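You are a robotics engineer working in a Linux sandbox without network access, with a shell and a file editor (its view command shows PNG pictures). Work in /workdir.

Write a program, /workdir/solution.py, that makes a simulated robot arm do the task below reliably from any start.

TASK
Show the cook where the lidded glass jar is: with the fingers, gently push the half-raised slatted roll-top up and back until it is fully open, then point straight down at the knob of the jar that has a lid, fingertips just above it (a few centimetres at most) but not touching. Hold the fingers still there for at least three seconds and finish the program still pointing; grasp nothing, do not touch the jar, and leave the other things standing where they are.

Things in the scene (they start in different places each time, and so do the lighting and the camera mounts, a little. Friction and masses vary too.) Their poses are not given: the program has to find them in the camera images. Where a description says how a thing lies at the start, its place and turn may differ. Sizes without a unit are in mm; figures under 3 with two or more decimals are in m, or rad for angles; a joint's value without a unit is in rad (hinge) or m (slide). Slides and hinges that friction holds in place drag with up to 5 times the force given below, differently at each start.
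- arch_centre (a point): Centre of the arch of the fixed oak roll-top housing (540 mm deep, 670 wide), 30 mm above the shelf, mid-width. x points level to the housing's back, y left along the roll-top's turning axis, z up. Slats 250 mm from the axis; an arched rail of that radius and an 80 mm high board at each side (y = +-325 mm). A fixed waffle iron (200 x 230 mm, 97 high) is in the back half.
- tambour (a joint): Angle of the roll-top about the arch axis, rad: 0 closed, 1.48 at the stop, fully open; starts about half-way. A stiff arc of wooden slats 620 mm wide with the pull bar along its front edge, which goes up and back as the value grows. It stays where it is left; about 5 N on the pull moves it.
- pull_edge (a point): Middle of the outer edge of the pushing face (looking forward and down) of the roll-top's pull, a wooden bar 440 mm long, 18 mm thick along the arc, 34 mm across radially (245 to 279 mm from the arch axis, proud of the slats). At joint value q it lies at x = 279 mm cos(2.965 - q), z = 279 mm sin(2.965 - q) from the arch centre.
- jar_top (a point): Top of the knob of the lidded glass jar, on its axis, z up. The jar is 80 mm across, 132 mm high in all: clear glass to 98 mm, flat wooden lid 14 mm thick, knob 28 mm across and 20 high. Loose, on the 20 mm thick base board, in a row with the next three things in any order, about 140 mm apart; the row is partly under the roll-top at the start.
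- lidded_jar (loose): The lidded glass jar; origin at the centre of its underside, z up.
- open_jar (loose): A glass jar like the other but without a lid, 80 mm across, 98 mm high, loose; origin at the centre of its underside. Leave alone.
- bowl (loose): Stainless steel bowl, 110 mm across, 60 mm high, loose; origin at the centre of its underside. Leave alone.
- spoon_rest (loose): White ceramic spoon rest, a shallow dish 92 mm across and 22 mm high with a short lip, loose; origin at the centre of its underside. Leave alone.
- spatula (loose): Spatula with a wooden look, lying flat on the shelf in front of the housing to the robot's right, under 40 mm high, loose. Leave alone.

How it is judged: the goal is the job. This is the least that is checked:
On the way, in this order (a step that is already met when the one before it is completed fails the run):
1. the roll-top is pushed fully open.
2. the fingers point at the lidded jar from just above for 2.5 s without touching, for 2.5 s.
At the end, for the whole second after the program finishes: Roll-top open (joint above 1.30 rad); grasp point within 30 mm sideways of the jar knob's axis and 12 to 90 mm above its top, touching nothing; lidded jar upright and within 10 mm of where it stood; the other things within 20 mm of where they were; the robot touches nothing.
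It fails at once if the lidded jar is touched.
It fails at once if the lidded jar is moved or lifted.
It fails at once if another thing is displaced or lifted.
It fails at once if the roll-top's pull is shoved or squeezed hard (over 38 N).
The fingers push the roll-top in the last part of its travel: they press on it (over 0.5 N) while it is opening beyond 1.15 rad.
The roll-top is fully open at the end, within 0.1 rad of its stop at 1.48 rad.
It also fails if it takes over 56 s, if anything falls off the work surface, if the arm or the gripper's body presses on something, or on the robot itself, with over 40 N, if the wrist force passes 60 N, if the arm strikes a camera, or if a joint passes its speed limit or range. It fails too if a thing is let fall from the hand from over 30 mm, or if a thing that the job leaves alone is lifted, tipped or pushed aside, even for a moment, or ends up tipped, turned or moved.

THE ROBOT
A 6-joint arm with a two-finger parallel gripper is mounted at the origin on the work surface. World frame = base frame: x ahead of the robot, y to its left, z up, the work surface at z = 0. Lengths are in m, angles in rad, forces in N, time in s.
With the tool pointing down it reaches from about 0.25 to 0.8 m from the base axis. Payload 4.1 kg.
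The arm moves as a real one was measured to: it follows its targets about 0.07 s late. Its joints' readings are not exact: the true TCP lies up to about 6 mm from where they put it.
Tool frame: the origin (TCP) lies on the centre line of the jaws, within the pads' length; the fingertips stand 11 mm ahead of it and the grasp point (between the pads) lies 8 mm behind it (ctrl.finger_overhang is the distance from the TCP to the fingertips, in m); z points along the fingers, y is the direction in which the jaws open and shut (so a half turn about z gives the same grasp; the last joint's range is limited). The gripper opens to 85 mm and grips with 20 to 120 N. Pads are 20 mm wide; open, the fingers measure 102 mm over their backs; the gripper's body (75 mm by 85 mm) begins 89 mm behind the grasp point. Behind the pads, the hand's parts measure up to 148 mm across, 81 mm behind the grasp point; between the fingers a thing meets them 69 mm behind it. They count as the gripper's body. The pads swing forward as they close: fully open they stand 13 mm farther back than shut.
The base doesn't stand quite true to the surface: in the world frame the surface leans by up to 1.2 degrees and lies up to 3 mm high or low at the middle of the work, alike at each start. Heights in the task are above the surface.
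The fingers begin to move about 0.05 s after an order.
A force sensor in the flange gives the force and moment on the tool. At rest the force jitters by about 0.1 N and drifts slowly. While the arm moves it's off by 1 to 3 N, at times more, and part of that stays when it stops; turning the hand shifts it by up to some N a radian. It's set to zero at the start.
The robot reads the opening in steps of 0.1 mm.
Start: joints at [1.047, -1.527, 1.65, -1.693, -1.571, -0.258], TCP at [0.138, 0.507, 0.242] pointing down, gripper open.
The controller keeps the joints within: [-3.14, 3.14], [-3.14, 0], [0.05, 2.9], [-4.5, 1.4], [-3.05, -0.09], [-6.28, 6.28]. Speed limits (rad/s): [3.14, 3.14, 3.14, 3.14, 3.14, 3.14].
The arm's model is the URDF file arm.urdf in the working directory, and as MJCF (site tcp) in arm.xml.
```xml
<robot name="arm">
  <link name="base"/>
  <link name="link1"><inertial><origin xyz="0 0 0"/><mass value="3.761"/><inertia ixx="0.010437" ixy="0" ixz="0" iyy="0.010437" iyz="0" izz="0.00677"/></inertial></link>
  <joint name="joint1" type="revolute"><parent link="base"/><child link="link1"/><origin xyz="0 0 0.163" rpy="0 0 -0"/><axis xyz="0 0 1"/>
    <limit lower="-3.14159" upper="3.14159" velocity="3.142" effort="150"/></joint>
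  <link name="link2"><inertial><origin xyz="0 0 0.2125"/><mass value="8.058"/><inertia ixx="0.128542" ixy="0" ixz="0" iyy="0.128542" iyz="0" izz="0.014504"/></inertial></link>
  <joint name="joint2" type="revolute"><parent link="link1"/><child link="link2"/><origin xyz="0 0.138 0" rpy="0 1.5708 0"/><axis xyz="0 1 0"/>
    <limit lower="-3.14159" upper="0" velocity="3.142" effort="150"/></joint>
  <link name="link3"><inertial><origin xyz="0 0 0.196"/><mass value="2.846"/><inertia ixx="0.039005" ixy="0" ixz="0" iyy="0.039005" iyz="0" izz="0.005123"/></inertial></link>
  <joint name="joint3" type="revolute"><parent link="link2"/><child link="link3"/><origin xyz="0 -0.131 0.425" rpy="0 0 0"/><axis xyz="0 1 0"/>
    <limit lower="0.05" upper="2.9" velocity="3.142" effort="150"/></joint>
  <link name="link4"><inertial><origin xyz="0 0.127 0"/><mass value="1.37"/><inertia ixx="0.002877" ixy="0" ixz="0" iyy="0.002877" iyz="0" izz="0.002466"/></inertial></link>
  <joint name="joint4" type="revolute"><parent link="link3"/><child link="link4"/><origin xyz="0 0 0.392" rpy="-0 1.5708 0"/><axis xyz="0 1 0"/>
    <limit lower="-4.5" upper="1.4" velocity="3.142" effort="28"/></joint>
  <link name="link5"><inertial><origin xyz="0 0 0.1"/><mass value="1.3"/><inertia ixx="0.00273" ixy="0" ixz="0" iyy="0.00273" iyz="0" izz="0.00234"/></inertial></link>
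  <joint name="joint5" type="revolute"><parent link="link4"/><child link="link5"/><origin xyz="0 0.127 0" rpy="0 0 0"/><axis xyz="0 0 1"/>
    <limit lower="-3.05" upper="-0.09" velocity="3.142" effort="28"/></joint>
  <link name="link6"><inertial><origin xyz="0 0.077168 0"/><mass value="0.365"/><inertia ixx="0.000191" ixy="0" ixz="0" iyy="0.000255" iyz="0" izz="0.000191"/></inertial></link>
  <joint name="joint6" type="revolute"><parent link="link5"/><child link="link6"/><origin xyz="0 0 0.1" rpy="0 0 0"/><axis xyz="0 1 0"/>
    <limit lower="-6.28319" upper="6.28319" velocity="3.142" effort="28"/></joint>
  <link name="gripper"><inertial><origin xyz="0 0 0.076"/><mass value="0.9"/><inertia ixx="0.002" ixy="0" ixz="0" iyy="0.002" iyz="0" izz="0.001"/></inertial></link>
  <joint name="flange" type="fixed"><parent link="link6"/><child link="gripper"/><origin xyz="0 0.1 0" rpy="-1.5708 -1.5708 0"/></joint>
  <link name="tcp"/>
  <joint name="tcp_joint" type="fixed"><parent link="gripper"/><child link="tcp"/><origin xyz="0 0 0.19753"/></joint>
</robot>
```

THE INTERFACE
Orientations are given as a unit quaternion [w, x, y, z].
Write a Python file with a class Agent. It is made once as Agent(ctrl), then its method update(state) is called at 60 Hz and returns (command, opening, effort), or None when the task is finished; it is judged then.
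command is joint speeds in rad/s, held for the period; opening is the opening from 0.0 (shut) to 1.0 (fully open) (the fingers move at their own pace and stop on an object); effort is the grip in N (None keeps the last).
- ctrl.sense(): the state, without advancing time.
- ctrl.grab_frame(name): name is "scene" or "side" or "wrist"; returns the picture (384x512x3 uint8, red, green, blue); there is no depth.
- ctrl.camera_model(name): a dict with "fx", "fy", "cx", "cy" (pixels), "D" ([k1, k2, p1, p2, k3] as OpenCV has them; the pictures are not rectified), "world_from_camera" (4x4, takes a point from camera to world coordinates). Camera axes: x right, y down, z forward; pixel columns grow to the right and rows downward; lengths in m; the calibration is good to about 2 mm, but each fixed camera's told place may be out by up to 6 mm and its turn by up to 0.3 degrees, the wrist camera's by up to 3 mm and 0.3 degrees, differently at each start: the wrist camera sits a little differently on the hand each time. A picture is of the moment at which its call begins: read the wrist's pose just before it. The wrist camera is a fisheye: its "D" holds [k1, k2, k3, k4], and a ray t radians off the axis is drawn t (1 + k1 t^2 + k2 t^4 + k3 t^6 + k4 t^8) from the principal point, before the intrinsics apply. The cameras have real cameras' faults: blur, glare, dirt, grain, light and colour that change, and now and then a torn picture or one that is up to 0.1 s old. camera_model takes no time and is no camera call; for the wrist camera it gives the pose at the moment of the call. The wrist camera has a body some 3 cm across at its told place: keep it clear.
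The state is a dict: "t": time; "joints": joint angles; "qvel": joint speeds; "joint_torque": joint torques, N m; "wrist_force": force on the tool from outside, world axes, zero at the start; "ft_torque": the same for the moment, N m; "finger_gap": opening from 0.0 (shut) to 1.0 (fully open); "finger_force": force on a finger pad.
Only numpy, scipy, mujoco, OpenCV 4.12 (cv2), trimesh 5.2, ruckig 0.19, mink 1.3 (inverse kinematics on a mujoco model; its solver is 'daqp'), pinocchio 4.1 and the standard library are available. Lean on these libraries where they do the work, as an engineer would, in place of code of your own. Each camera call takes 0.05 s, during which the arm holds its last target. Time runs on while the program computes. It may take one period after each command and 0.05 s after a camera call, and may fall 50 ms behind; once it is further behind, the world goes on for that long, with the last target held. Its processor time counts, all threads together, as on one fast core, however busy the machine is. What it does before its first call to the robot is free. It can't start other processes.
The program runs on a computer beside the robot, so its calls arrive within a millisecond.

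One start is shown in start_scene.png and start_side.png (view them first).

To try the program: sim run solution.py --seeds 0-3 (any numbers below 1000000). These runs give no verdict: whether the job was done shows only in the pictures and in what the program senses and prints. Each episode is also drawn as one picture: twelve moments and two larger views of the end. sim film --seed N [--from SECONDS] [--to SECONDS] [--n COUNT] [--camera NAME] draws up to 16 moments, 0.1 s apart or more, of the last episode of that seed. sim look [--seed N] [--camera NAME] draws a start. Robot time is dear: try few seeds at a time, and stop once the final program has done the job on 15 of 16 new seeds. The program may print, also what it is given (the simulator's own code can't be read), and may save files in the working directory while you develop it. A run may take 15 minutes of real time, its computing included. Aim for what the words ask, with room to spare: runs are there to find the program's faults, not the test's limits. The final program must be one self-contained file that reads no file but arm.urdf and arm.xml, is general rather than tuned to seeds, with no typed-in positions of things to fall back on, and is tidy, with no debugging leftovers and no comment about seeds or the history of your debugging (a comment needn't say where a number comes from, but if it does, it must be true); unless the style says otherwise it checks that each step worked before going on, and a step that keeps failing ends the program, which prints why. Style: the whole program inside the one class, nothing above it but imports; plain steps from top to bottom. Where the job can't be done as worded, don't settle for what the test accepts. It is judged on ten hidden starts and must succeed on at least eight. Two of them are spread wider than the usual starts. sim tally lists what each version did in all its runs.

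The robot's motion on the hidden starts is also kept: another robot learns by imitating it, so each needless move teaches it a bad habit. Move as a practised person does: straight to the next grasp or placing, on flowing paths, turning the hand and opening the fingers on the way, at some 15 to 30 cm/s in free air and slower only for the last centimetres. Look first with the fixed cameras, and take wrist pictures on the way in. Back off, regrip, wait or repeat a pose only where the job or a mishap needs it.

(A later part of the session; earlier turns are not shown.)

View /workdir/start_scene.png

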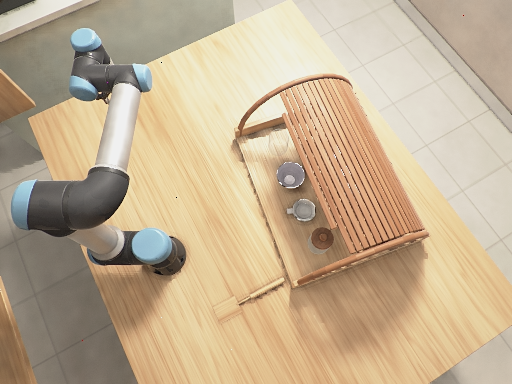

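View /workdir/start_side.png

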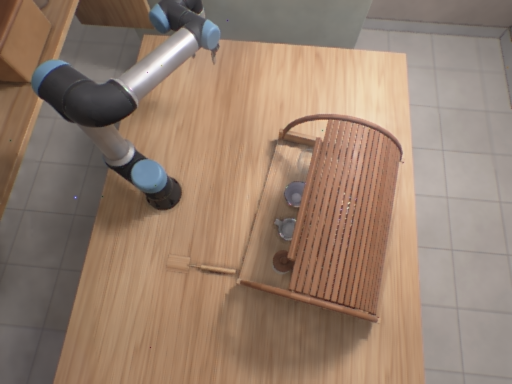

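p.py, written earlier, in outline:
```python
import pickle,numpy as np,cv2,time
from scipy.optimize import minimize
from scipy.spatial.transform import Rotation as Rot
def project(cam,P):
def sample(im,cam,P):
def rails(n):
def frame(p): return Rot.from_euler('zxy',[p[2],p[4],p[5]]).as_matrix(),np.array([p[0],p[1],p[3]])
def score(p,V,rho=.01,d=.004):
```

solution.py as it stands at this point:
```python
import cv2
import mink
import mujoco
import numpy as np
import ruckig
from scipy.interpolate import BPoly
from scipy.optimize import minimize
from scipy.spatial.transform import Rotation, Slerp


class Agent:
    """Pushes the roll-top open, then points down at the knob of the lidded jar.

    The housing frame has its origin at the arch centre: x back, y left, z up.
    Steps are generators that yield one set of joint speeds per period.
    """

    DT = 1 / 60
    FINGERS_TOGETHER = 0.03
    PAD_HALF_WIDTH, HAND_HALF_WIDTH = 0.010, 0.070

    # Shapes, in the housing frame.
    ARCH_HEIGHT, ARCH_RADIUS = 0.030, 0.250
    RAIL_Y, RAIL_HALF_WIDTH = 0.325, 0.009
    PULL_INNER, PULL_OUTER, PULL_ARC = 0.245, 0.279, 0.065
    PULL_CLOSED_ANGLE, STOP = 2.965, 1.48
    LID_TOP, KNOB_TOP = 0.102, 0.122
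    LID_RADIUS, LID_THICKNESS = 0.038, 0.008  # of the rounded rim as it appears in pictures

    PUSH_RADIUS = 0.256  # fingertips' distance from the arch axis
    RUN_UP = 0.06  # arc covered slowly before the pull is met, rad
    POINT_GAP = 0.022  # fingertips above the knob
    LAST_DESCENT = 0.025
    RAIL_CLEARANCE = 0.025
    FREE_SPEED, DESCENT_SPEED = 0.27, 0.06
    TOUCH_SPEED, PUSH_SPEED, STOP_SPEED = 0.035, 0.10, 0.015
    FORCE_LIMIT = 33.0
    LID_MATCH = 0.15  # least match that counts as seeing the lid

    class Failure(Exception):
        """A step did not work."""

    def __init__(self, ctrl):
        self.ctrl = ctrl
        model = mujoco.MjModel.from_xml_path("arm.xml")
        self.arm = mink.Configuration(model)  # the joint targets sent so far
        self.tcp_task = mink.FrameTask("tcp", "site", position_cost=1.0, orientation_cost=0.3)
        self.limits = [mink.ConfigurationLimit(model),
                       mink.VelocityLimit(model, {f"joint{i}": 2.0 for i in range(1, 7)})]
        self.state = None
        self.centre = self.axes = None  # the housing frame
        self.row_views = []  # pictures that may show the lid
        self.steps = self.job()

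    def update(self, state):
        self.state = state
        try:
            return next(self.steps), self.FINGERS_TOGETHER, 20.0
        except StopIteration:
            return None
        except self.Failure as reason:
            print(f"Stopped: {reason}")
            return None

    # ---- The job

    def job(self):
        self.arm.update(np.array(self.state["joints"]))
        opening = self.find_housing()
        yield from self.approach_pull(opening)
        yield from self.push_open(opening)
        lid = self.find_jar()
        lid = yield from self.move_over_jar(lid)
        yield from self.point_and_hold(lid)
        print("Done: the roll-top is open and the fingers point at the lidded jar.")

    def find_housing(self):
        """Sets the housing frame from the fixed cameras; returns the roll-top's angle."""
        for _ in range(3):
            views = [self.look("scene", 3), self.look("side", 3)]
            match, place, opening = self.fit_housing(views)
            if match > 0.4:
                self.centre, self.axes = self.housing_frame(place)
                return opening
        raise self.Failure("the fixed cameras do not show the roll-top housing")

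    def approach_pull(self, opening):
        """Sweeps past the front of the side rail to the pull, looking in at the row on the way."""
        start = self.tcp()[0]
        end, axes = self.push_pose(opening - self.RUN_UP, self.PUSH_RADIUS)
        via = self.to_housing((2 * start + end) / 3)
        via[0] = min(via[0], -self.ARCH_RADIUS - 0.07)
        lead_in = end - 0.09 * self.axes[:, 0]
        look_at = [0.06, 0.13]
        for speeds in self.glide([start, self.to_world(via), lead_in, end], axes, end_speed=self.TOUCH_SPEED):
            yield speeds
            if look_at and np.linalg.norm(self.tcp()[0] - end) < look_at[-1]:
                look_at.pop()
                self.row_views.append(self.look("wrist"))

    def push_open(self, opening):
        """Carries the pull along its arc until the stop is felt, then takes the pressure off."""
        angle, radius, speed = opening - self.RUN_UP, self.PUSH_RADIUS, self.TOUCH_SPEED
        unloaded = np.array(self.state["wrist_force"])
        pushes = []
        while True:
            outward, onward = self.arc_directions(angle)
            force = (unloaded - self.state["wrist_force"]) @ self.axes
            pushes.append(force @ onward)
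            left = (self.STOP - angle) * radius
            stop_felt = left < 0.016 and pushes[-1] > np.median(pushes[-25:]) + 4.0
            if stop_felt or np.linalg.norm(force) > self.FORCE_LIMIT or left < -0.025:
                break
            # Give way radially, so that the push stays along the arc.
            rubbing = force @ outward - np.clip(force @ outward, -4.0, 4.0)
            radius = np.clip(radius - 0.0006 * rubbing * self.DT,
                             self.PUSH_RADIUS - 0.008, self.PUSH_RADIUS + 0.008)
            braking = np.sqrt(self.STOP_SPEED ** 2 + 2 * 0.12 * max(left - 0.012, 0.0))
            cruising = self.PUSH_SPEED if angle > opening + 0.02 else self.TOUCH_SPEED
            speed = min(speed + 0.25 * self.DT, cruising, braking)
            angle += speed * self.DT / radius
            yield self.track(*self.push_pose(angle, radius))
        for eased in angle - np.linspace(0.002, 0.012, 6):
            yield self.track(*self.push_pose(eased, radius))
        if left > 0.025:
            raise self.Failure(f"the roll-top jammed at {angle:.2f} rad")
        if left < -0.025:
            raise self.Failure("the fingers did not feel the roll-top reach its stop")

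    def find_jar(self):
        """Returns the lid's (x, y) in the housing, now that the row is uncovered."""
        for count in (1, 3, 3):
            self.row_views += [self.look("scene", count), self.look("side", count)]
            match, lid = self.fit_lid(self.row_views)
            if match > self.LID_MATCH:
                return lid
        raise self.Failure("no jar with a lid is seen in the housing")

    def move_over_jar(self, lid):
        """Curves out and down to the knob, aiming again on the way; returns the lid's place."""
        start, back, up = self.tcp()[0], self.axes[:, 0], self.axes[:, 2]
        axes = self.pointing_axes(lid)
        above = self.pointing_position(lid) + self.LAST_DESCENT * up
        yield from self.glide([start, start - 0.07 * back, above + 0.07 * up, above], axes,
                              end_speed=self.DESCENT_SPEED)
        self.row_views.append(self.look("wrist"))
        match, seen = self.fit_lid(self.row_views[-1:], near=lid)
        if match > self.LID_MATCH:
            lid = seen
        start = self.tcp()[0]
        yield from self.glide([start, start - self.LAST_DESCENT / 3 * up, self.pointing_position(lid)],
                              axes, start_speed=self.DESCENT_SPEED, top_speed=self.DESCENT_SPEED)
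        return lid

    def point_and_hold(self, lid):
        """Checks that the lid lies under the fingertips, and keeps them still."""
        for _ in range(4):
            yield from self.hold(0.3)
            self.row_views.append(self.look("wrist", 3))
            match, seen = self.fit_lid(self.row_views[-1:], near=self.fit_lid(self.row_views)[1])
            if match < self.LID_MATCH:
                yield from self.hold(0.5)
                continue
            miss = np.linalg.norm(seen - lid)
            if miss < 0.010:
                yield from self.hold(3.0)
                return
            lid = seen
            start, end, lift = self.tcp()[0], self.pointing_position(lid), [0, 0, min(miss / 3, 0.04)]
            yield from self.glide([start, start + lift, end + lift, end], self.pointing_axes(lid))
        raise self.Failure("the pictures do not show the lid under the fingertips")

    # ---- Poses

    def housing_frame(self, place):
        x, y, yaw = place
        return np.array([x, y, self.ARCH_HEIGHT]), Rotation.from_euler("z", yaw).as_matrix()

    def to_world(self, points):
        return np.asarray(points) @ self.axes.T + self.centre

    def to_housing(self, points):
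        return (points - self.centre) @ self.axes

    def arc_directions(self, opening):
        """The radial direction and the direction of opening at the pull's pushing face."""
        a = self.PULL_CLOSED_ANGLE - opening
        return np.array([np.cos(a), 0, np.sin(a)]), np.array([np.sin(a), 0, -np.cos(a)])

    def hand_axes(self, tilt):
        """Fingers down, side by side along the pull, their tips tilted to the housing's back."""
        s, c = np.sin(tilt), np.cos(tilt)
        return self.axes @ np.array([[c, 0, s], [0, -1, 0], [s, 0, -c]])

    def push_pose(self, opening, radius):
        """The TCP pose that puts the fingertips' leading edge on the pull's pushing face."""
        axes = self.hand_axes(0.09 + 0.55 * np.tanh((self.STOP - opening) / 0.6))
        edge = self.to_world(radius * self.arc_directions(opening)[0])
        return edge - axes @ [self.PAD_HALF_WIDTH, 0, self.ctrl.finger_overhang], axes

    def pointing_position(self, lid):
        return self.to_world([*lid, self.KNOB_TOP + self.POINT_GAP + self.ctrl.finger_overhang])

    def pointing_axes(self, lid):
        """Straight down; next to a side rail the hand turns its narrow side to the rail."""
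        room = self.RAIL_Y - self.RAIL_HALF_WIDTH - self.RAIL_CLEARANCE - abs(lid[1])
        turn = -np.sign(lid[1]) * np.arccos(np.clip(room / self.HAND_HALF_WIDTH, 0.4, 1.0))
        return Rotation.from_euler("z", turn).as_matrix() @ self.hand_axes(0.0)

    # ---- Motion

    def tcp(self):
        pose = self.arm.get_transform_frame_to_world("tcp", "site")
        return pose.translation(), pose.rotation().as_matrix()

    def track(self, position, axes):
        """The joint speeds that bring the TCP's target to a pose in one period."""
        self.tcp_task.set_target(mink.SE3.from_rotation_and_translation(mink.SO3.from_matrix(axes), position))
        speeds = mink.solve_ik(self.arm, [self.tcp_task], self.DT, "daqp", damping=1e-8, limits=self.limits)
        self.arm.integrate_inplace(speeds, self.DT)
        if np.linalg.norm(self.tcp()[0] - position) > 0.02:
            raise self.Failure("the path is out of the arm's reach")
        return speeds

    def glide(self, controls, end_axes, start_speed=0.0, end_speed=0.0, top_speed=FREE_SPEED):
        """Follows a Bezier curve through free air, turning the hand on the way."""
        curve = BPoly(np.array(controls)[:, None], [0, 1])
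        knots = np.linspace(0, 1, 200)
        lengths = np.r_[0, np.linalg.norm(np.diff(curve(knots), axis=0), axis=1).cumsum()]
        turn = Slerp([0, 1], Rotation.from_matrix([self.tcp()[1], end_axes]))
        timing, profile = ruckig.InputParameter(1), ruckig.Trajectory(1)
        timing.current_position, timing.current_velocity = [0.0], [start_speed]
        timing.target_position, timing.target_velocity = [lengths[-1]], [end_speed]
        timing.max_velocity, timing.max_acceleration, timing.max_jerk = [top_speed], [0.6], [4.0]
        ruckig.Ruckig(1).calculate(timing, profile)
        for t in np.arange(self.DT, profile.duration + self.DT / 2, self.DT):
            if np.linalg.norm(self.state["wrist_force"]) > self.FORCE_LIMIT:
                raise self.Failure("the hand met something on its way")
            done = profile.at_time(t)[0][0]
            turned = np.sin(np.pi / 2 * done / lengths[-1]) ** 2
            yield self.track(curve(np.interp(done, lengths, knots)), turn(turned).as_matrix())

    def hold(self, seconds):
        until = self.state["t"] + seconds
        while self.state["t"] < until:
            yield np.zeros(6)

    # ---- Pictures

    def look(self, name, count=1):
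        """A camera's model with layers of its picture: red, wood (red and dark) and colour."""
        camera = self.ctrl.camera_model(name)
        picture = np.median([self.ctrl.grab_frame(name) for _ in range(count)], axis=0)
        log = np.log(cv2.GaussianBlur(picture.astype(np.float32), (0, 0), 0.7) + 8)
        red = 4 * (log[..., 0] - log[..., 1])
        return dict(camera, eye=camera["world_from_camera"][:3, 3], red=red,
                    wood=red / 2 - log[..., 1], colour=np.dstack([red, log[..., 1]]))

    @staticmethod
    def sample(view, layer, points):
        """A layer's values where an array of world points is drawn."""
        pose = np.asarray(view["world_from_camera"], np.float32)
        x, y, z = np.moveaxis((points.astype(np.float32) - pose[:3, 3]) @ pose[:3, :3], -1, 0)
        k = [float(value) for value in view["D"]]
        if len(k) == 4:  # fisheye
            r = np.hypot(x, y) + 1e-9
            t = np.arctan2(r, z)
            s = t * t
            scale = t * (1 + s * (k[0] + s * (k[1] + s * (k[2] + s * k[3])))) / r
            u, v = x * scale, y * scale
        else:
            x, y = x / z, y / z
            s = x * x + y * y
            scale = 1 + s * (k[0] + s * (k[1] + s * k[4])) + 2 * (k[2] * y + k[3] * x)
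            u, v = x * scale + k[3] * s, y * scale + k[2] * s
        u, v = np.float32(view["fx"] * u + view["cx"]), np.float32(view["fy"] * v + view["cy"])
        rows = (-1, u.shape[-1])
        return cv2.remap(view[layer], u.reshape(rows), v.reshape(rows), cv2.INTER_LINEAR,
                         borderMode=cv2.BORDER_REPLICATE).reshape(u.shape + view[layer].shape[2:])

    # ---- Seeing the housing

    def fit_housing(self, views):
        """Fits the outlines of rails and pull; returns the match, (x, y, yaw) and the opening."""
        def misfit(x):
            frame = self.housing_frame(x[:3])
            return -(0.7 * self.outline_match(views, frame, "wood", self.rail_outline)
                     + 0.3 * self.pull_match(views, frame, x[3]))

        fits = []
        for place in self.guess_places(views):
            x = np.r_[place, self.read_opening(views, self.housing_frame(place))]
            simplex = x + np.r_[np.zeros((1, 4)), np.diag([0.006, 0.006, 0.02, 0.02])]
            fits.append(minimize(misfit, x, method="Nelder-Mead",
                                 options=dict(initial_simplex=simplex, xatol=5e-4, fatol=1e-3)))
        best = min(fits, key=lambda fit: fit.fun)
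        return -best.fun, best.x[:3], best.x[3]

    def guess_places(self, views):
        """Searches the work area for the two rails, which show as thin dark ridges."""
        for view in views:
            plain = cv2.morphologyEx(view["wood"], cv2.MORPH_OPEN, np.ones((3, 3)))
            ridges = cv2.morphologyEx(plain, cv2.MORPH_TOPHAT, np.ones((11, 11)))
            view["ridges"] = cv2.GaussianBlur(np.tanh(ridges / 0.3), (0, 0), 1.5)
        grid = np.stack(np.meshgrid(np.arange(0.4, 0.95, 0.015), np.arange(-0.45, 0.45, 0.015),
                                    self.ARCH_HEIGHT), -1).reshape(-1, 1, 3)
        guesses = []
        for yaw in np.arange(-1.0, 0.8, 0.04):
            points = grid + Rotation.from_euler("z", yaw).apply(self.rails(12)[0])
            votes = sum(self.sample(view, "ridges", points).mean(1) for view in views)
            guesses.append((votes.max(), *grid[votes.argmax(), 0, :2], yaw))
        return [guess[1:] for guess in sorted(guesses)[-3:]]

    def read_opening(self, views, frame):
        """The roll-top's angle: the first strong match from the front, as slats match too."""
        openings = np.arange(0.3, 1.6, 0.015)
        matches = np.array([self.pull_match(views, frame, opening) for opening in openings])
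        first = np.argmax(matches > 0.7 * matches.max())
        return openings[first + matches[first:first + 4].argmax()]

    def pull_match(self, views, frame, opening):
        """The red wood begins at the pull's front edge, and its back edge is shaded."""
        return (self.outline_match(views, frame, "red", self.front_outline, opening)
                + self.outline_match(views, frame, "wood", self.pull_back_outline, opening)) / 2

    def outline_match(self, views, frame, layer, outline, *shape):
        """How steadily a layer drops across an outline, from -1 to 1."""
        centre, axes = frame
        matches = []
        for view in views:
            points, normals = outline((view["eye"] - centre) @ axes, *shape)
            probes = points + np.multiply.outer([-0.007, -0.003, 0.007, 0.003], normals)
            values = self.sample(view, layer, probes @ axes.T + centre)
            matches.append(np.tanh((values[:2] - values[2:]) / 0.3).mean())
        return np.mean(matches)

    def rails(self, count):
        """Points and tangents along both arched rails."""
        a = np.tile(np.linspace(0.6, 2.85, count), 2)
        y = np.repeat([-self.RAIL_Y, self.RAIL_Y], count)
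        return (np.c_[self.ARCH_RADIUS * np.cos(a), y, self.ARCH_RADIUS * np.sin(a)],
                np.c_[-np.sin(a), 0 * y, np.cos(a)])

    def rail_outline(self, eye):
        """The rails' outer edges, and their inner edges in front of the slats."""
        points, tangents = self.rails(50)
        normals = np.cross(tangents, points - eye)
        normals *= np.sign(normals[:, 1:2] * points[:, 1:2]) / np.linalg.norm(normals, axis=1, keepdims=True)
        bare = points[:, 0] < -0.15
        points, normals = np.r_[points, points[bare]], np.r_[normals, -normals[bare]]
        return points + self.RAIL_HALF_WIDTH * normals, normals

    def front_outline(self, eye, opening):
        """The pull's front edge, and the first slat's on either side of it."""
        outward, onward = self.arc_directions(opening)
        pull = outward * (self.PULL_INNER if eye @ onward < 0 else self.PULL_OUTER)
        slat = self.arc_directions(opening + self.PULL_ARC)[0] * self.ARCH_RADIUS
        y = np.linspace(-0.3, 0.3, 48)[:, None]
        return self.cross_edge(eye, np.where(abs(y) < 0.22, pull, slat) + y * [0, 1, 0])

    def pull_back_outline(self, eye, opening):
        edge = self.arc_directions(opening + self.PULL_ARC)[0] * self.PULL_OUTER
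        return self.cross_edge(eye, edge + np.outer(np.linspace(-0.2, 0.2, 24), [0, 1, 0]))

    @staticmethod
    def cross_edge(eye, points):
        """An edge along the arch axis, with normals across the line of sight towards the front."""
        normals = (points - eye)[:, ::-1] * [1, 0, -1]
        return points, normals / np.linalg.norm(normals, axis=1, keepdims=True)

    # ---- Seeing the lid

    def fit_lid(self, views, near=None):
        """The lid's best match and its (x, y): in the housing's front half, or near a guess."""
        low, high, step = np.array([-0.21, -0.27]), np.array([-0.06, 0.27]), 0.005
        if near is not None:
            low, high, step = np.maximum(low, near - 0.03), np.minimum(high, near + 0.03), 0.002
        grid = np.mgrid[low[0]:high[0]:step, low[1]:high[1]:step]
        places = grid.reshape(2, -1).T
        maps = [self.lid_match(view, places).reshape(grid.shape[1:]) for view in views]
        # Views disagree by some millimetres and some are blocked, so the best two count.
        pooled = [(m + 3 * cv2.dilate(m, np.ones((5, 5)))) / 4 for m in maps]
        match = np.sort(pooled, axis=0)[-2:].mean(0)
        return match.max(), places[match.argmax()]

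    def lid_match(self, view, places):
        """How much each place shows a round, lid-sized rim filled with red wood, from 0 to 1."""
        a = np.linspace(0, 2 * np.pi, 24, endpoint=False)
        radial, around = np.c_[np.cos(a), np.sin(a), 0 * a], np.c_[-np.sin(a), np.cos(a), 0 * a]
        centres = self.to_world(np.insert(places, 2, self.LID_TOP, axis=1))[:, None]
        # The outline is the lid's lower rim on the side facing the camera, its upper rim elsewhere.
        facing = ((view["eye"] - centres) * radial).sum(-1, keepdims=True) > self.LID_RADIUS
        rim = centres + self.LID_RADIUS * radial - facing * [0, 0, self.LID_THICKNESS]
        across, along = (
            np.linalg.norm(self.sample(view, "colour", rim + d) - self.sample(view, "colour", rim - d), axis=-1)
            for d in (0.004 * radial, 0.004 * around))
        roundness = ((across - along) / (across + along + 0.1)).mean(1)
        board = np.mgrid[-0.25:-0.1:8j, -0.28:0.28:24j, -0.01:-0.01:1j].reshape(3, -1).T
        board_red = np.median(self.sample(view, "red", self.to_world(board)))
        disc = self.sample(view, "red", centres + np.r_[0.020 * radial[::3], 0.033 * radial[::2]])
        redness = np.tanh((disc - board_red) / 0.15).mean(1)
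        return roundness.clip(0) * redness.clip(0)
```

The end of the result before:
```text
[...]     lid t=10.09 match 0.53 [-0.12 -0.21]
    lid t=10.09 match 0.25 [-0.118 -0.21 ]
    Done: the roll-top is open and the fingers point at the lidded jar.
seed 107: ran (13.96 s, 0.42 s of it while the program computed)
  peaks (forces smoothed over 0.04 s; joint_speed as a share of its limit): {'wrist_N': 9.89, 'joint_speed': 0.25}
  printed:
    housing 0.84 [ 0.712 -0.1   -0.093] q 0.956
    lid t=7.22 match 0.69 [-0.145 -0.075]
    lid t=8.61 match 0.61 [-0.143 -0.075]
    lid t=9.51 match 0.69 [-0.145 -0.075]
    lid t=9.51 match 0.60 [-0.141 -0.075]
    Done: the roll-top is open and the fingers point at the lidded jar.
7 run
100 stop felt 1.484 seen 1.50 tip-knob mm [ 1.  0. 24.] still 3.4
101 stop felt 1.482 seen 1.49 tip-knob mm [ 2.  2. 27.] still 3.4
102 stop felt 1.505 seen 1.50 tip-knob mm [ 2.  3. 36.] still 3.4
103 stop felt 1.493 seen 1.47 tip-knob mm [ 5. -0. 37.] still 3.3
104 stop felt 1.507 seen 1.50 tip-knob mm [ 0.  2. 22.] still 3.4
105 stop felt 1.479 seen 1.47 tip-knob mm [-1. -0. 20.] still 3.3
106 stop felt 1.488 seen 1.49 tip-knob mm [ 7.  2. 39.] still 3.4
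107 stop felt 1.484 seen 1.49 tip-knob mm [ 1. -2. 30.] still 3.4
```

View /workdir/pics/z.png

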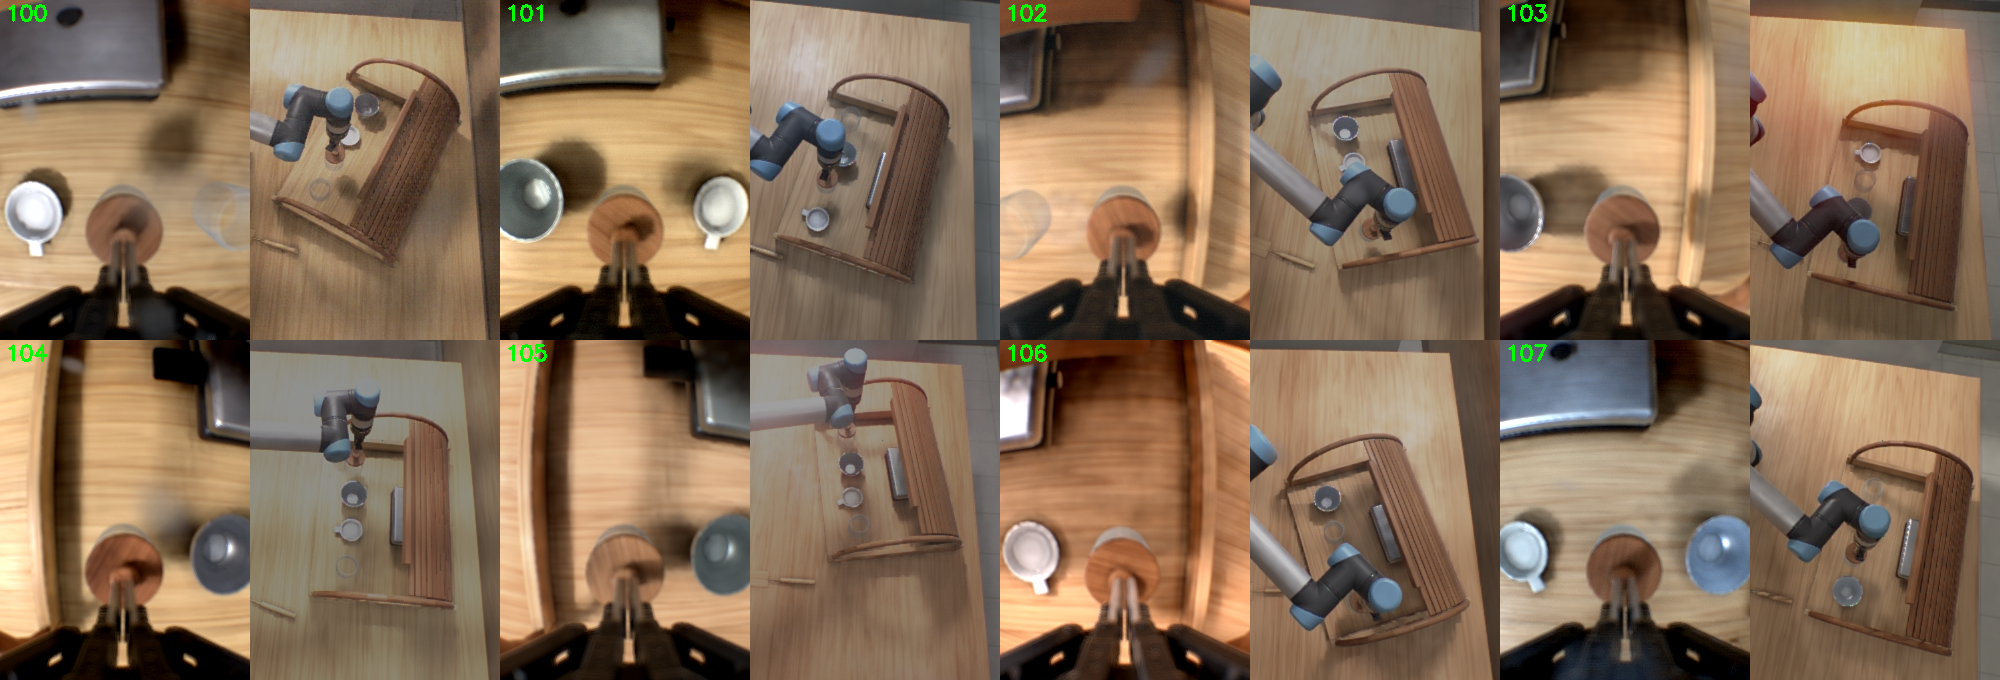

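```bash
cd /workdir; cat > ext.py <<'E'
import numpy as np,itertools,pickle,cv2
from solution import Agent
from p import project
np.set_printoptions(precision=2,suppress=True,linewidth=200)
class K: finger_overhang=.011
Q0=np.array([1.047,-1.527,1.65,-1.693,-1.571,-.258])
hand=np.array([[0,0,.011],[.075,0,-.177]]+[[x,y,z] for x in(-.018,.018) for y,z in((.02,-.03),(-.02,-.03),(.065,-.08),(-.065,-.08))]+[[.04,0,-.1],[-.04,0,-.1]])
for x,y,yaw in itertools.product((.55,.76),(-.22,.22),(-.6,0,.55)):
  for q,lid in((.65,np.array([-.12,.25])),(1.05,np.array([-.16,-.25]))):
    A=Agent(K());A.arm.update(Q0);A.centre,A.axes=A.housing_frame([x,y,yaw]);A.state=dict(wrist_force=np.zeros(3),t=0)
    A.look=lambda *a:None;A.fit_lid=lambda *a,**k:(1,lid);rail=A.to_world(A.rails(80)[0]);L=[];msg=''
    for g in(lambda:A.approach_pull(q),lambda:A.push_open(q),lambda:A.move_over_jar(lid)):
        try:
            for v in g():
                p,R=A.tcp();w=A.arm.data.xpos[4]
                L.append([abs(v).max(),A.arm.q[2],np.linalg.norm((hand@R.T+p)[:,None]-rail,axis=2).min()-.01,np.hypot(*w[:2])])
        except A.Failure as e:
            if 'feel' not in str(e): msg+=str(e)
    L=np.array(L);print(x,y,yaw,q,'v %.2f elbow %.2f-%.2f rail %.3f wrist r %.2f'%(L[:,0].max(),L[:,1].min(),L[:,1].max(),L[:,2].min(),L[:,3].min()),msg)
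class C:
    def __init__(s,P): s.P=P;s.k=0
    def camera_model(s,n): return s.P[s.k][2]
    def grab_frame(s,n): s.k+=1;return s.P[s.k-1][3]
ims=[]
for s in range(100,108):
    P=pickle.load(open(f'data/run{s}.pkl','rb'))['pics'];A=Agent(C(P));V=[A.look('scene',3),A.look('side',3)];m,pl,q=A.fit_housing(V);A.centre,A.axes=A.housing_frame(pl)
    grid=np.stack(np.meshgrid(np.arange(.4,.95,.015),np.arange(-.45,.45,.015),.03),-1).reshape(-1,1,3);t=f=0
    for yaw in np.arange(-1,.8,.04):
        v=sum(A.sample(w,'ridges',grid+A.rails(12)[0]@A.housing_frame([0,0,yaw])[1].T).mean(1) for w in V);near=(np.linalg.norm(grid[:,0,:2]-pl[:2],axis=1)<.03)&(abs(yaw-pl[2])<.09)
        t=max(t,(v*near).max());f=max(f,(v*~near).max())
    print(s,round(m,2),'votes true %.2f false %.2f'%(t,f),(np.array(A.guess_places(V))-pl).ravel())
    if s in(102,103,105):
      for k in(0,3):
        im=cv2.resize(P[k][3],None,fx=2,fy=2);e=A.to_housing(V[k//3]['eye'])
        for u in project(P[k][2],A.to_world(np.r_[A.rail_outline(e)[0],A.front_outline(e,q)[0]])): cv2.circle(im,tuple(np.round(u*2+.5).astype(int)),1,(0,255,0),-1)
        ims.append(im[20:720,330:930])
cv2.imwrite('pics/z.png',np.vstack([np.hstack(ims[::2]),np.hstack(ims[1::2])])[...,::-1])
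E
python ext.py
```

View /workdir/pics/z.png

```text
0.55 -0.22 -0.6 0.65 v 1.69 elbow 1.23-2.50 rail 0.012 wrist r 0.06 
0.55 -0.22 -0.6 1.05 v 1.69 elbow 1.23-2.24 rail 0.016 wrist r 0.12 
0.55 -0.22 0 0.65 v 2.00 elbow 1.23-2.37 rail 0.012 wrist r 0.01 
0.55 -0.22 0 1.05 v 1.60 elbow 1.23-2.23 rail 0.016 wrist r 0.05 
0.55 -0.22 0.55 0.65 v 2.00 elbow 1.65-2.26 rail 0.047 wrist r 0.01 the path is out of the arm's reachthe path is out of the arm's reachthe path is out of the arm's reach
0.55 -0.22 0.55 1.05 v 2.00 elbow 0.95-2.20 rail 0.016 wrist r 0.01 the path is out of the arm's reachthe path is out of the arm's reach
0.55 0.22 -0.6 0.65 v 2.00 elbow 0.83-1.98 rail 0.012 wrist r 0.33 
0.55 0.22 -0.6 1.05 v 1.79 elbow 1.28-2.24 rail 0.016 wrist r 0.16 
0.55 0.22 0 0.65 v 1.68 elbow 1.23-2.42 rail 0.012 wrist r 0.15 
0.55 0.22 0 1.05 v 1.68 elbow 1.23-2.11 rail 0.016 wrist r 0.22 
0.55 0.22 0.55 0.65 v 1.95 elbow 1.23-2.45 rail 0.012 wrist r 0.01 
0.55 0.22 0.55 1.05 v 1.65 elbow 1.23-2.20 rail 0.016 wrist r 0.13 
0.76 -0.22 -0.6 0.65 v 1.81 elbow 0.05-2.25 rail 0.012 wrist r 0.21 
0.76 -0.22 -0.6 1.05 v 1.56 elbow 0.05-2.03 rail 0.016 wrist r 0.24 
0.76 -0.22 0 0.65 v 1.63 elbow 0.05-2.33 rail 0.012 wrist r 0.12 
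0.76 -0.22 0 1.05 v 1.77 elbow 0.05-2.09 rail 0.016 wrist r 0.20 
0.76 -0.22 0.55 0.65 v 1.67 elbow 0.05-2.25 rail 0.012 wrist r 0.07 
0.76 -0.22 0.55 1.05 v 2.00 elbow 0.05-2.15 rail 0.054 wrist r 0.11 the path is out of the arm's reach
0.76 0.22 -0.6 0.65 v 2.00 elbow 0.05-1.78 rail 0.147 wrist r 0.39 the path is out of the arm's reach
0.76 0.22 -0.6 1.05 v 1.67 elbow 0.05-1.84 rail 0.016 wrist r 0.38 
0.76 0.22 0 0.65 v 1.57 elbow 0.05-2.15 rail 0.012 wrist r 0.28 
0.76 0.22 0 1.05 v 1.70 elbow 0.05-1.86 rail 0.016 wrist r 0.34 
0.76 0.22 0.55 0.65 v 1.68 elbow 0.05-2.22 rail 0.012 wrist r 0.23 
0.76 0.22 0.55 1.05 v 1.63 elbow 0.05-1.93 rail 0.016 wrist r 0.30 
100 0.68 votes true 1.48 false 1.22 [ 0.01  0.    0.06 -0.01  0.   -0.02 -0.01  0.    0.02]
101 0.74 votes true 1.34 false 1.07 [-0.01 -0.   -0.04  0.01 -0.    0.04  0.01 -0.   -0.  ]
102 0.59 votes true 1.16 false 1.04 [-0.01 -0.   -0.05  0.   -0.    0.03  0.   -0.   -0.01]
103 0.51 votes true 1.15 false 0.95 [ 0.    0.    0.04  0.   -0.01 -0.04  0.    0.   -0.  ]
104 0.82 votes true 1.36 false 1.10 [ 0.01  0.01  0.07 -0.   -0.01  0.03 -0.   -0.01 -0.01]
105 0.59 votes true 1.23 false 0.99 [-0.   -0.   -0.03 -0.    0.01  0.05 -0.   -0.    0.01]
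106 0.76 votes true 1.34 false 1.16 [-0.   -0.01 -0.06 -0.   -0.01  0.02 -0.   -0.01 -0.02]
107 0.84 votes true 1.43 false 1.09 [-0.01 -0.   -0.07  0.   -0.   -0.03  0.   -0.    0.01]
```

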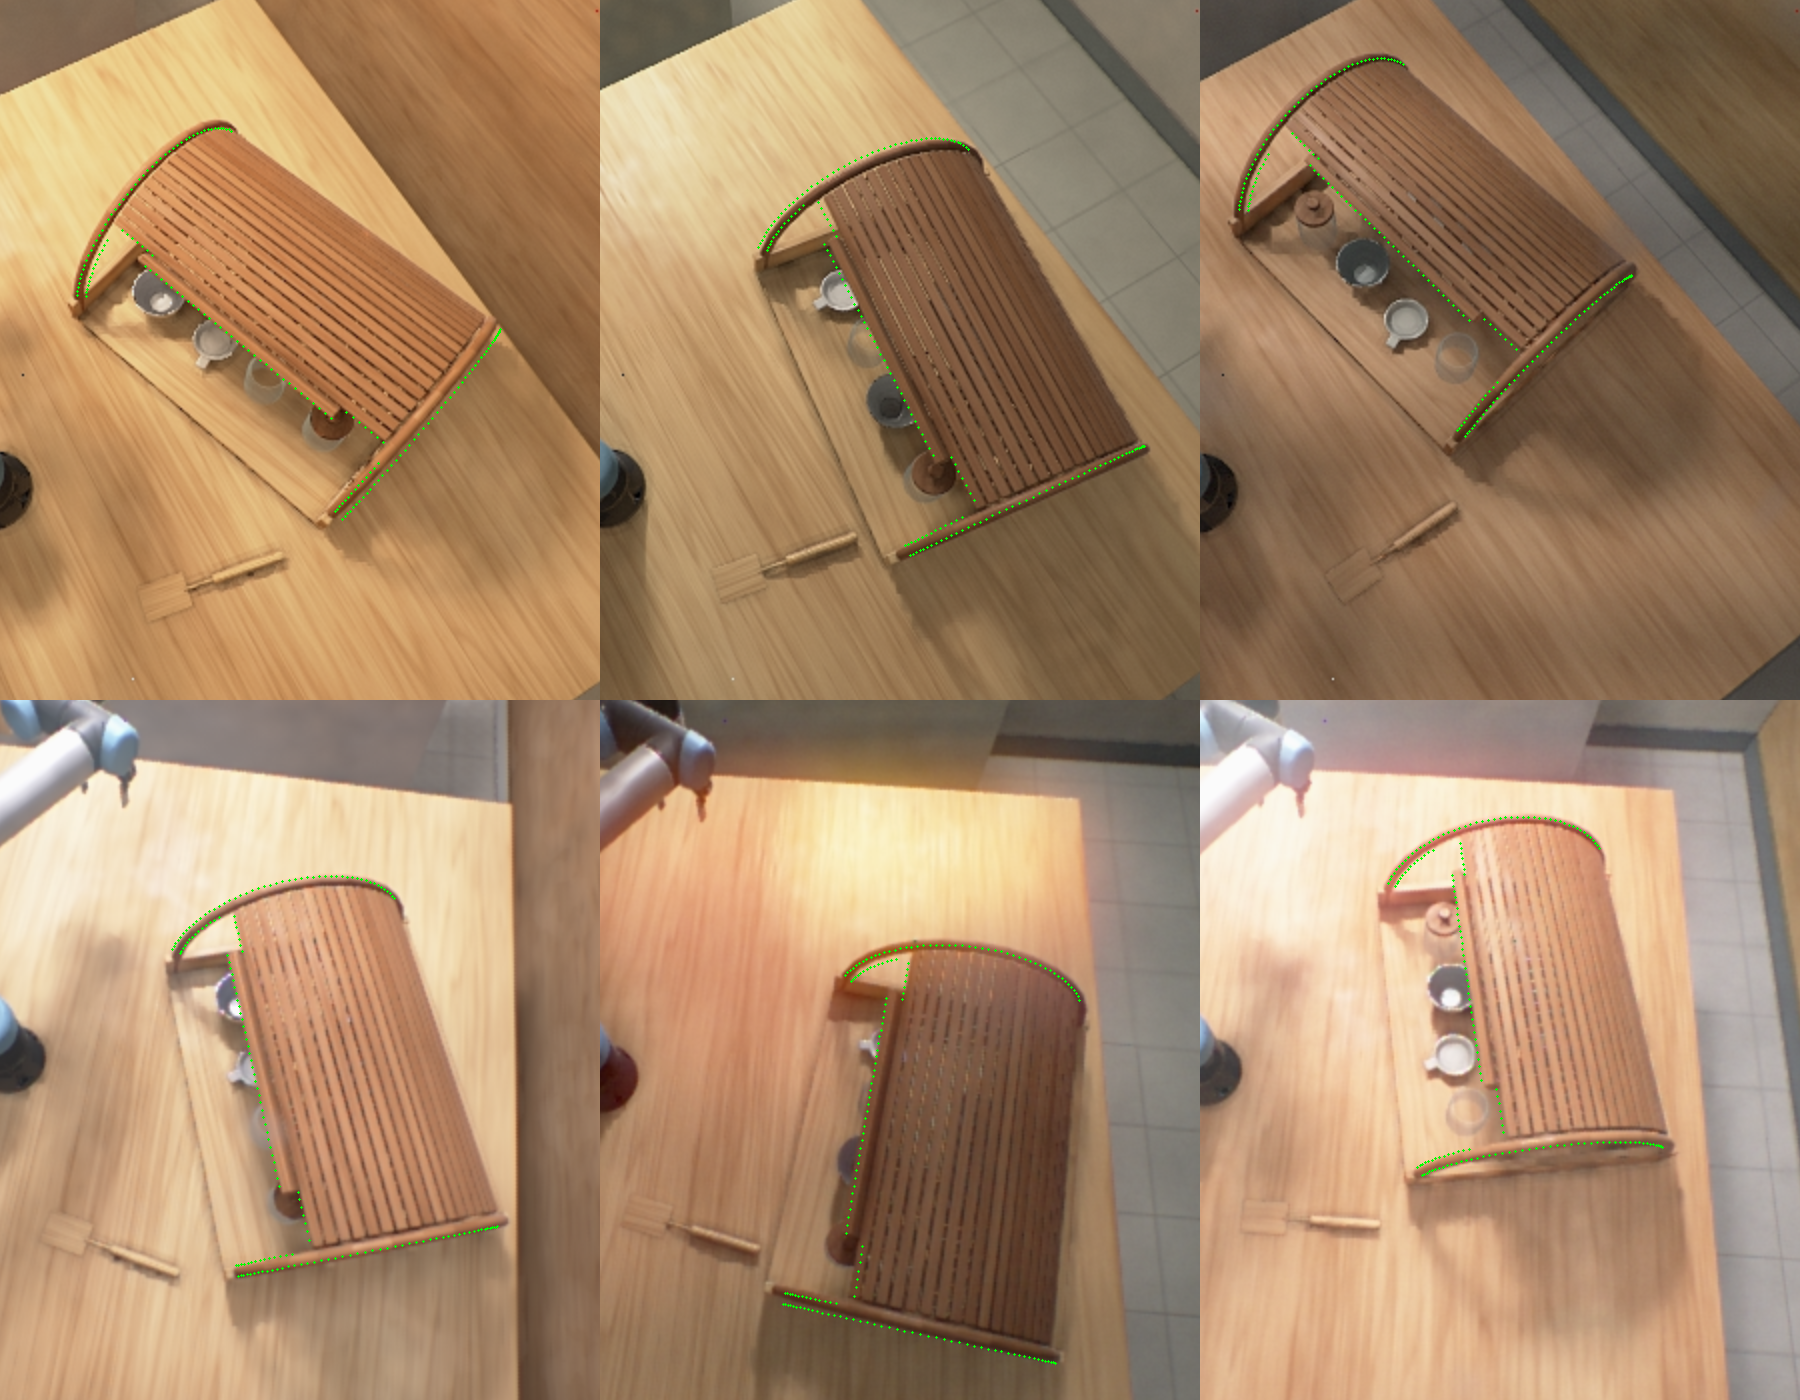

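```bash
cd /workdir; python - <<'E'
s=open('solution.py').read()
def rep(a,b):
    global s
    assert s.count(a)==1,a
    s=s.replace(a,b)
rep("match > 0.4","match > self.HOUSING_MATCH")
rep("    LID_MATCH = 0.15  # least match that counts as seeing the lid","    HOUSING_MATCH, LID_MATCH = 0.3, 0.15  # least matches that count as seeing them")
rep("PAD_HALF_WIDTH, HAND_HALF_WIDTH = 0.010, 0.070","PAD_HALF_WIDTH = 0.010\n    HAND_LENGTH = 0.31  # wrist centre to fingertips\n    WRIST_NEAR, WRIST_FAR = 0.30, 0.69  # comfortable distances of the wrist from the base axis")
rep("    RAIL_CLEARANCE = 0.025\n","")
rep("Sweeps past the front of the side rail to the pull, looking in at the row on the way.","Sweeps to the pull, closing the fingers and looking in at the row on the way.")
rep('''        start = self.tcp()[0]
        end, axes = self.push''','''        end, axes = self.push''')
rep('''        via = self.to_housing((2 * start + end) / 3)
        via[0] = min(via[0], -self.ARCH_RADIUS - 0.07)
        lead_in = end - 0.09 * self.axes[:, 0]
''','')
rep("[start, self.to_world(via), lead_in, end]","self.approach_curve(end)")
rep('''        axes = self.hand_axes(0.09 + 0.55 * np.tanh((self.STOP - opening) / 0.6))
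        edge = self.to_world(radius * self.arc_directions(opening)[0])
''','''        edge = self.to_world(radius * self.arc_directions(opening)[0])
        # The fingers lie about along the face, as far as the arm's reach allows.
        least, most = (np.hypot(*edge[:2]) - np.array([self.WRIST_FAR, self.WRIST_NEAR])) / self.HAND_LENGTH
        axes = self.hand_axes(np.clip(0.09 + 0.55 * np.tanh((self.STOP - opening) / 0.6), least, most))
''')
rep('''        room = self.RAIL_Y - self.RAIL_HALF_WIDTH - self.RAIL_CLEARANCE - abs(lid[1])
        turn = -np.sign(lid[1]) * np.arccos(np.clip(room / self.HAND_HALF_WIDTH, 0.4, 1.0))
''','''        turn = -np.sign(lid[1]) * np.interp(self.RAIL_Y - abs(lid[1]), [0.075, 0.103], [1.2, 0.0])
''')
rep('''    def pointing_position(''','''    def approach_curve(self, end):
        """Control points that keep away from the base and rise just enough to clear the side rail."""
        start = self.tcp()[0]
        via = (2 * start + end) / 3
        via[:2] *= max(1.0, 0.44 / np.hypot(*via[:2]))
        level = np.array([start, via, end - 0.11 * self.axes[:, 0], end])
        for lift in np.arange(0.0, 0.4, 0.01):
            controls = level + lift * np.outer([0, 1, 0.4, 0], [0, 0, 1])
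            x, y, z = self.to_housing(BPoly(controls[:, None], [0, 1])(np.linspace(0, 1, 60))).T
            if np.all(np.hypot(np.hypot(x, z) - self.ARCH_RADIUS, (abs(y) - self.RAIL_Y) / 3) > 0.065):
                return controls
        raise self.Failure("there is no clear path to the pull")

    def pointing_position(''')
open('solution.py','w').write(s)
t=open('ext.py').read().split('class C:')[0]
t=t.replace("for x,y,yaw in itertools.product((.55,.76),(-.22,.22),(-.6,0,.55)):","for d,b,yaw in itertools.product((.57,.66,.77),(-.35,0,.35),(-.6,0,.55)):\n  x,y=round(d*np.cos(b),2),round(d*np.sin(b),2)")
t=t.replace("np.hypot(*w[:2])])","np.hypot(*w[:2]),p[2]])").replace("        except A.F","            n=n or len(L)\n        except A.F").replace("msg=''","msg='';n=0").replace(",msg)",",'approach v %.2f rail %.3f top %.2f'%(L[:n or None,0].max(),L[:n or None,2].min(),L[:n or None,4].max()),msg)")
open('ext.py','w').write(t)
E
python ext.py
```

```text
0.54 -0.2 -0.6 0.65 v 2.00 elbow 1.28-2.32 rail 0.025 wrist r 0.11 approach v 0.95 rail 0.259 top 0.24 
0.54 -0.2 -0.6 1.05 v 2.00 elbow 1.28-2.23 rail 0.026 wrist r 0.13 approach v 0.80 rail 0.241 top 0.27 
0.54 -0.2 0 0.65 v 1.92 elbow 1.29-2.31 rail 0.025 wrist r 0.02 approach v 1.75 rail 0.087 top 0.24 
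0.54 -0.2 0 1.05 v 1.93 elbow 1.29-2.23 rail 0.026 wrist r 0.07 approach v 1.34 rail 0.070 top 0.27 
0.54 -0.2 0.55 0.65 v 1.80 elbow 1.32-2.21 rail 0.025 wrist r 0.05 approach v 1.80 rail 0.047 top 0.34 
0.54 -0.2 0.55 1.05 v 1.77 elbow 1.03-1.93 rail 0.026 wrist r 0.11 approach v 1.31 rail 0.045 top 0.34 
0.57 0.0 -0.6 0.65 v 2.00 elbow 1.25-2.21 rail 0.025 wrist r 0.21 approach v 1.19 rail 0.265 top 0.24 
0.57 0.0 -0.6 1.05 v 1.96 elbow 1.32-2.20 rail 0.026 wrist r 0.19 approach v 0.91 rail 0.267 top 0.27 
0.57 0.0 0 0.65 v 2.00 elbow 1.30-2.31 rail 0.025 wrist r 0.09 approach v 1.16 rail 0.136 top 0.24 
0.57 0.0 0 1.05 v 2.00 elbow 1.30-2.24 rail 0.026 wrist r 0.12 approach v 0.97 rail 0.121 top 0.27 
0.57 0.0 0.55 0.65 v 1.82 elbow 1.31-2.16 rail 0.025 wrist r 0.08 approach v 1.42 rail 0.052 top 0.31 
0.57 0.0 0.55 1.05 v 1.88 elbow 1.31-2.02 rail 0.026 wrist r 0.12 approach v 1.19 rail 0.048 top 0.32 
0.54 0.2 -0.6 0.65 v 2.00 elbow 0.93-2.02 rail 0.025 wrist r 0.32 approach v 2.00 rail 0.267 top 0.24 
0.54 0.2 -0.6 1.05 v 1.75 elbow 1.33-2.26 rail 0.026 wrist r 0.15 approach v 1.75 rail 0.268 top 0.27 
0.54 0.2 0 0.65 v 2.00 elbow 1.29-2.28 rail 0.025 wrist r 0.16 approach v 0.86 rail 0.173 top 0.24 
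0.54 0.2 0 1.05 v 2.00 elbow 1.29-2.15 rail 0.026 wrist r 0.20 approach v 0.69 rail 0.167 top 0.27 
0.54 0.2 0.55 0.65 v 2.00 elbow 1.68-1.91 rail 0.011 wrist r 0.32 approach v 2.00 rail 0.011 top 0.25 there is no clear path to the pullthe path is out of the arm's reach
0.54 0.2 0.55 1.05 v 1.06 elbow 1.64-1.94 rail 0.026 wrist r 0.24 approach v 1.06 rail 0.026 top 0.26 there is no clear path to the pullthe path is out of the arm's reach
0.62 -0.23 -0.6 0.65 v 1.97 elbow 1.04-2.43 rail 0.025 wrist r 0.12 approach v 0.75 rail 0.267 top 0.24 
0.62 -0.23 -0.6 1.05 v 1.92 elbow 1.04-2.16 rail 0.026 wrist r 0.18 approach v 0.70 rail 0.260 top 0.27 
0.62 -0.23 0 0.65 v 1.88 elbow 1.04-2.40 rail 0.025 wrist r 0.03 approach v 1.62 rail 0.110 top 0.24 
0.62 -0.23 0 1.05 v 1.86 elbow 1.04-2.19 rail 0.026 wrist r 0.13 approach v 1.04 rail 0.093 top 0.27 
0.62 -0.23 0.55 0.65 v 1.56 elbow 1.02-2.07 rail 0.025 wrist r 0.10 approach v 1.37 rail 0.047 top 0.33 
0.62 -0.23 0.55 1.05 v 1.74 elbow 0.59-1.91 rail 0.026 wrist r 0.15 approach v 1.08 rail 0.047 top 0.33 
0.66 0.0 -0.6 0.65 v 1.94 elbow 0.91-2.18 rail 0.025 wrist r 0.25 approach v 1.07 rail 0.267 top 0.24 
0.66 0.0 -0.6 1.05 v 1.84 elbow 1.03-2.05 rail 0.026 wrist r 0.27 approach v 0.82 rail 0.267 top 0.27 
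0.66 0.0 0 0.65 v 1.96 elbow 1.04-2.44 rail 0.025 wrist r 0.10 approach v 1.02 rail 0.177 top 0.24 
0.66 0.0 0 1.05 v 1.92 elbow 1.04-2.15 rail 0.026 wrist r 0.19 approach v 0.77 rail 0.162 top 0.27 
0.66 0.0 0.55 0.65 v 1.79 elbow 1.03-2.22 rail 0.025 wrist r 0.11 approach v 1.29 rail 0.047 top 0.27 
0.66 0.0 0.55 1.05 v 1.83 elbow 1.03-2.02 rail 0.026 wrist r 0.18 approach v 0.95 rail 0.047 top 0.30 
0.62 0.23 -0.6 0.65 v 2.00 elbow 0.37-1.87 rail 0.025 wrist r 0.37 approach v 2.00 rail 0.267 top 0.24 
0.62 0.23 -0.6 1.05 v 1.63 elbow 1.03-2.12 rail 0.026 wrist r 0.24 approach v 1.53 rail 0.267 top 0.27 
0.62 0.23 0 0.65 v 1.96 elbow 1.04-2.33 rail 0.025 wrist r 0.20 approach v 0.83 rail 0.231 top 0.24 
0.62 0.23 0 1.05 v 1.91 elbow 1.04-2.03 rail 0.026 wrist r 0.27 approach v 0.66 rail 0.219 top 0.27 
0.62 0.23 0.55 0.65 v 1.93 elbow 1.04-2.41 rail 0.025 wrist r 0.11 approach v 1.20 rail 0.063 top 0.24 
0.62 0.23 0.55 1.05 v 1.89 elbow 1.04-2.10 rail 0.026 wrist r 0.22 approach v 0.80 rail 0.054 top 0.27 
0.72 -0.26 -0.6 0.65 v 1.93 elbow 0.85-2.31 rail 0.025 wrist r 0.18 approach v 0.64 rail 0.267 top 0.24 
0.72 -0.26 -0.6 1.05 v 1.88 elbow 1.09-2.07 rail 0.026 wrist r 0.23 approach v 0.65 rail 0.267 top 0.27 
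0.72 -0.26 0 0.65 v 1.92 elbow 1.07-2.35 rail 0.025 wrist r 0.11 approach v 1.11 rail 0.141 top 0.24 
0.72 -0.26 0 1.05 v 1.77 elbow 0.87-2.11 rail 0.026 wrist r 0.19 approach v 0.86 rail 0.122 top 0.27 
0.72 -0.26 0.55 0.65 v 1.73 elbow 0.93-2.00 rail 0.025 wrist r 0.15 approach v 1.10 rail 0.046 top 0.30 
0.72 -0.26 0.55 1.05 v 2.00 elbow 0.05-1.89 rail 0.049 wrist r 0.20 approach v 0.92 rail 0.049 top 0.32 the path is out of the arm's reach
0.77 0.0 -0.6 0.65 v 2.00 elbow 0.05-2.05 rail 0.025 wrist r 0.30 approach v 0.91 rail 0.267 top 0.24 
0.77 0.0 -0.6 1.05 v 1.83 elbow 1.04-1.88 rail 0.026 wrist r 0.32 approach v 0.75 rail 0.267 top 0.27 
0.77 0.0 0 0.65 v 1.95 elbow 1.10-2.33 rail 0.025 wrist r 0.18 approach v 0.76 rail 0.221 top 0.24 
0.77 0.0 0 1.05 v 1.86 elbow 1.10-2.03 rail 0.026 wrist r 0.25 approach v 0.65 rail 0.199 top 0.27 
0.77 0.0 0.55 0.65 v 1.87 elbow 1.04-2.23 rail 0.025 wrist r 0.18 approach v 0.98 rail 0.056 top 0.24 
0.77 0.0 0.55 1.05 v 1.70 elbow 0.48-2.01 rail 0.026 wrist r 0.24 approach v 0.79 rail 0.048 top 0.27 
0.72 0.26 -0.6 0.65 v 2.00 elbow 0.05-1.76 rail 0.128 wrist r 0.40 approach v 1.63 rail 0.267 top 0.24 the path is out of the arm's reach
0.72 0.26 -0.6 1.05 v 1.70 elbow 0.93-1.91 rail 0.026 wrist r 0.35 approach v 1.29 rail 0.267 top 0.27 
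0.72 0.26 0 0.65 v 1.91 elbow 0.71-2.17 rail 0.025 wrist r 0.28 approach v 0.79 rail 0.267 top 0.24 
0.72 0.26 0 1.05 v 1.87 elbow 1.08-1.87 rail 0.026 wrist r 0.34 approach v 0.60 rail 0.262 top 0.27 
0.72 0.26 0.55 0.65 v 1.94 elbow 1.09-2.27 rail 0.025 wrist r 0.21 approach v 0.84 rail 0.114 top 0.24 
0.72 0.26 0.55 1.05 v 1.81 elbow 1.05-1.95 rail 0.026 wrist r 0.30 approach v 0.64 rail 0.099 top 0.27
```

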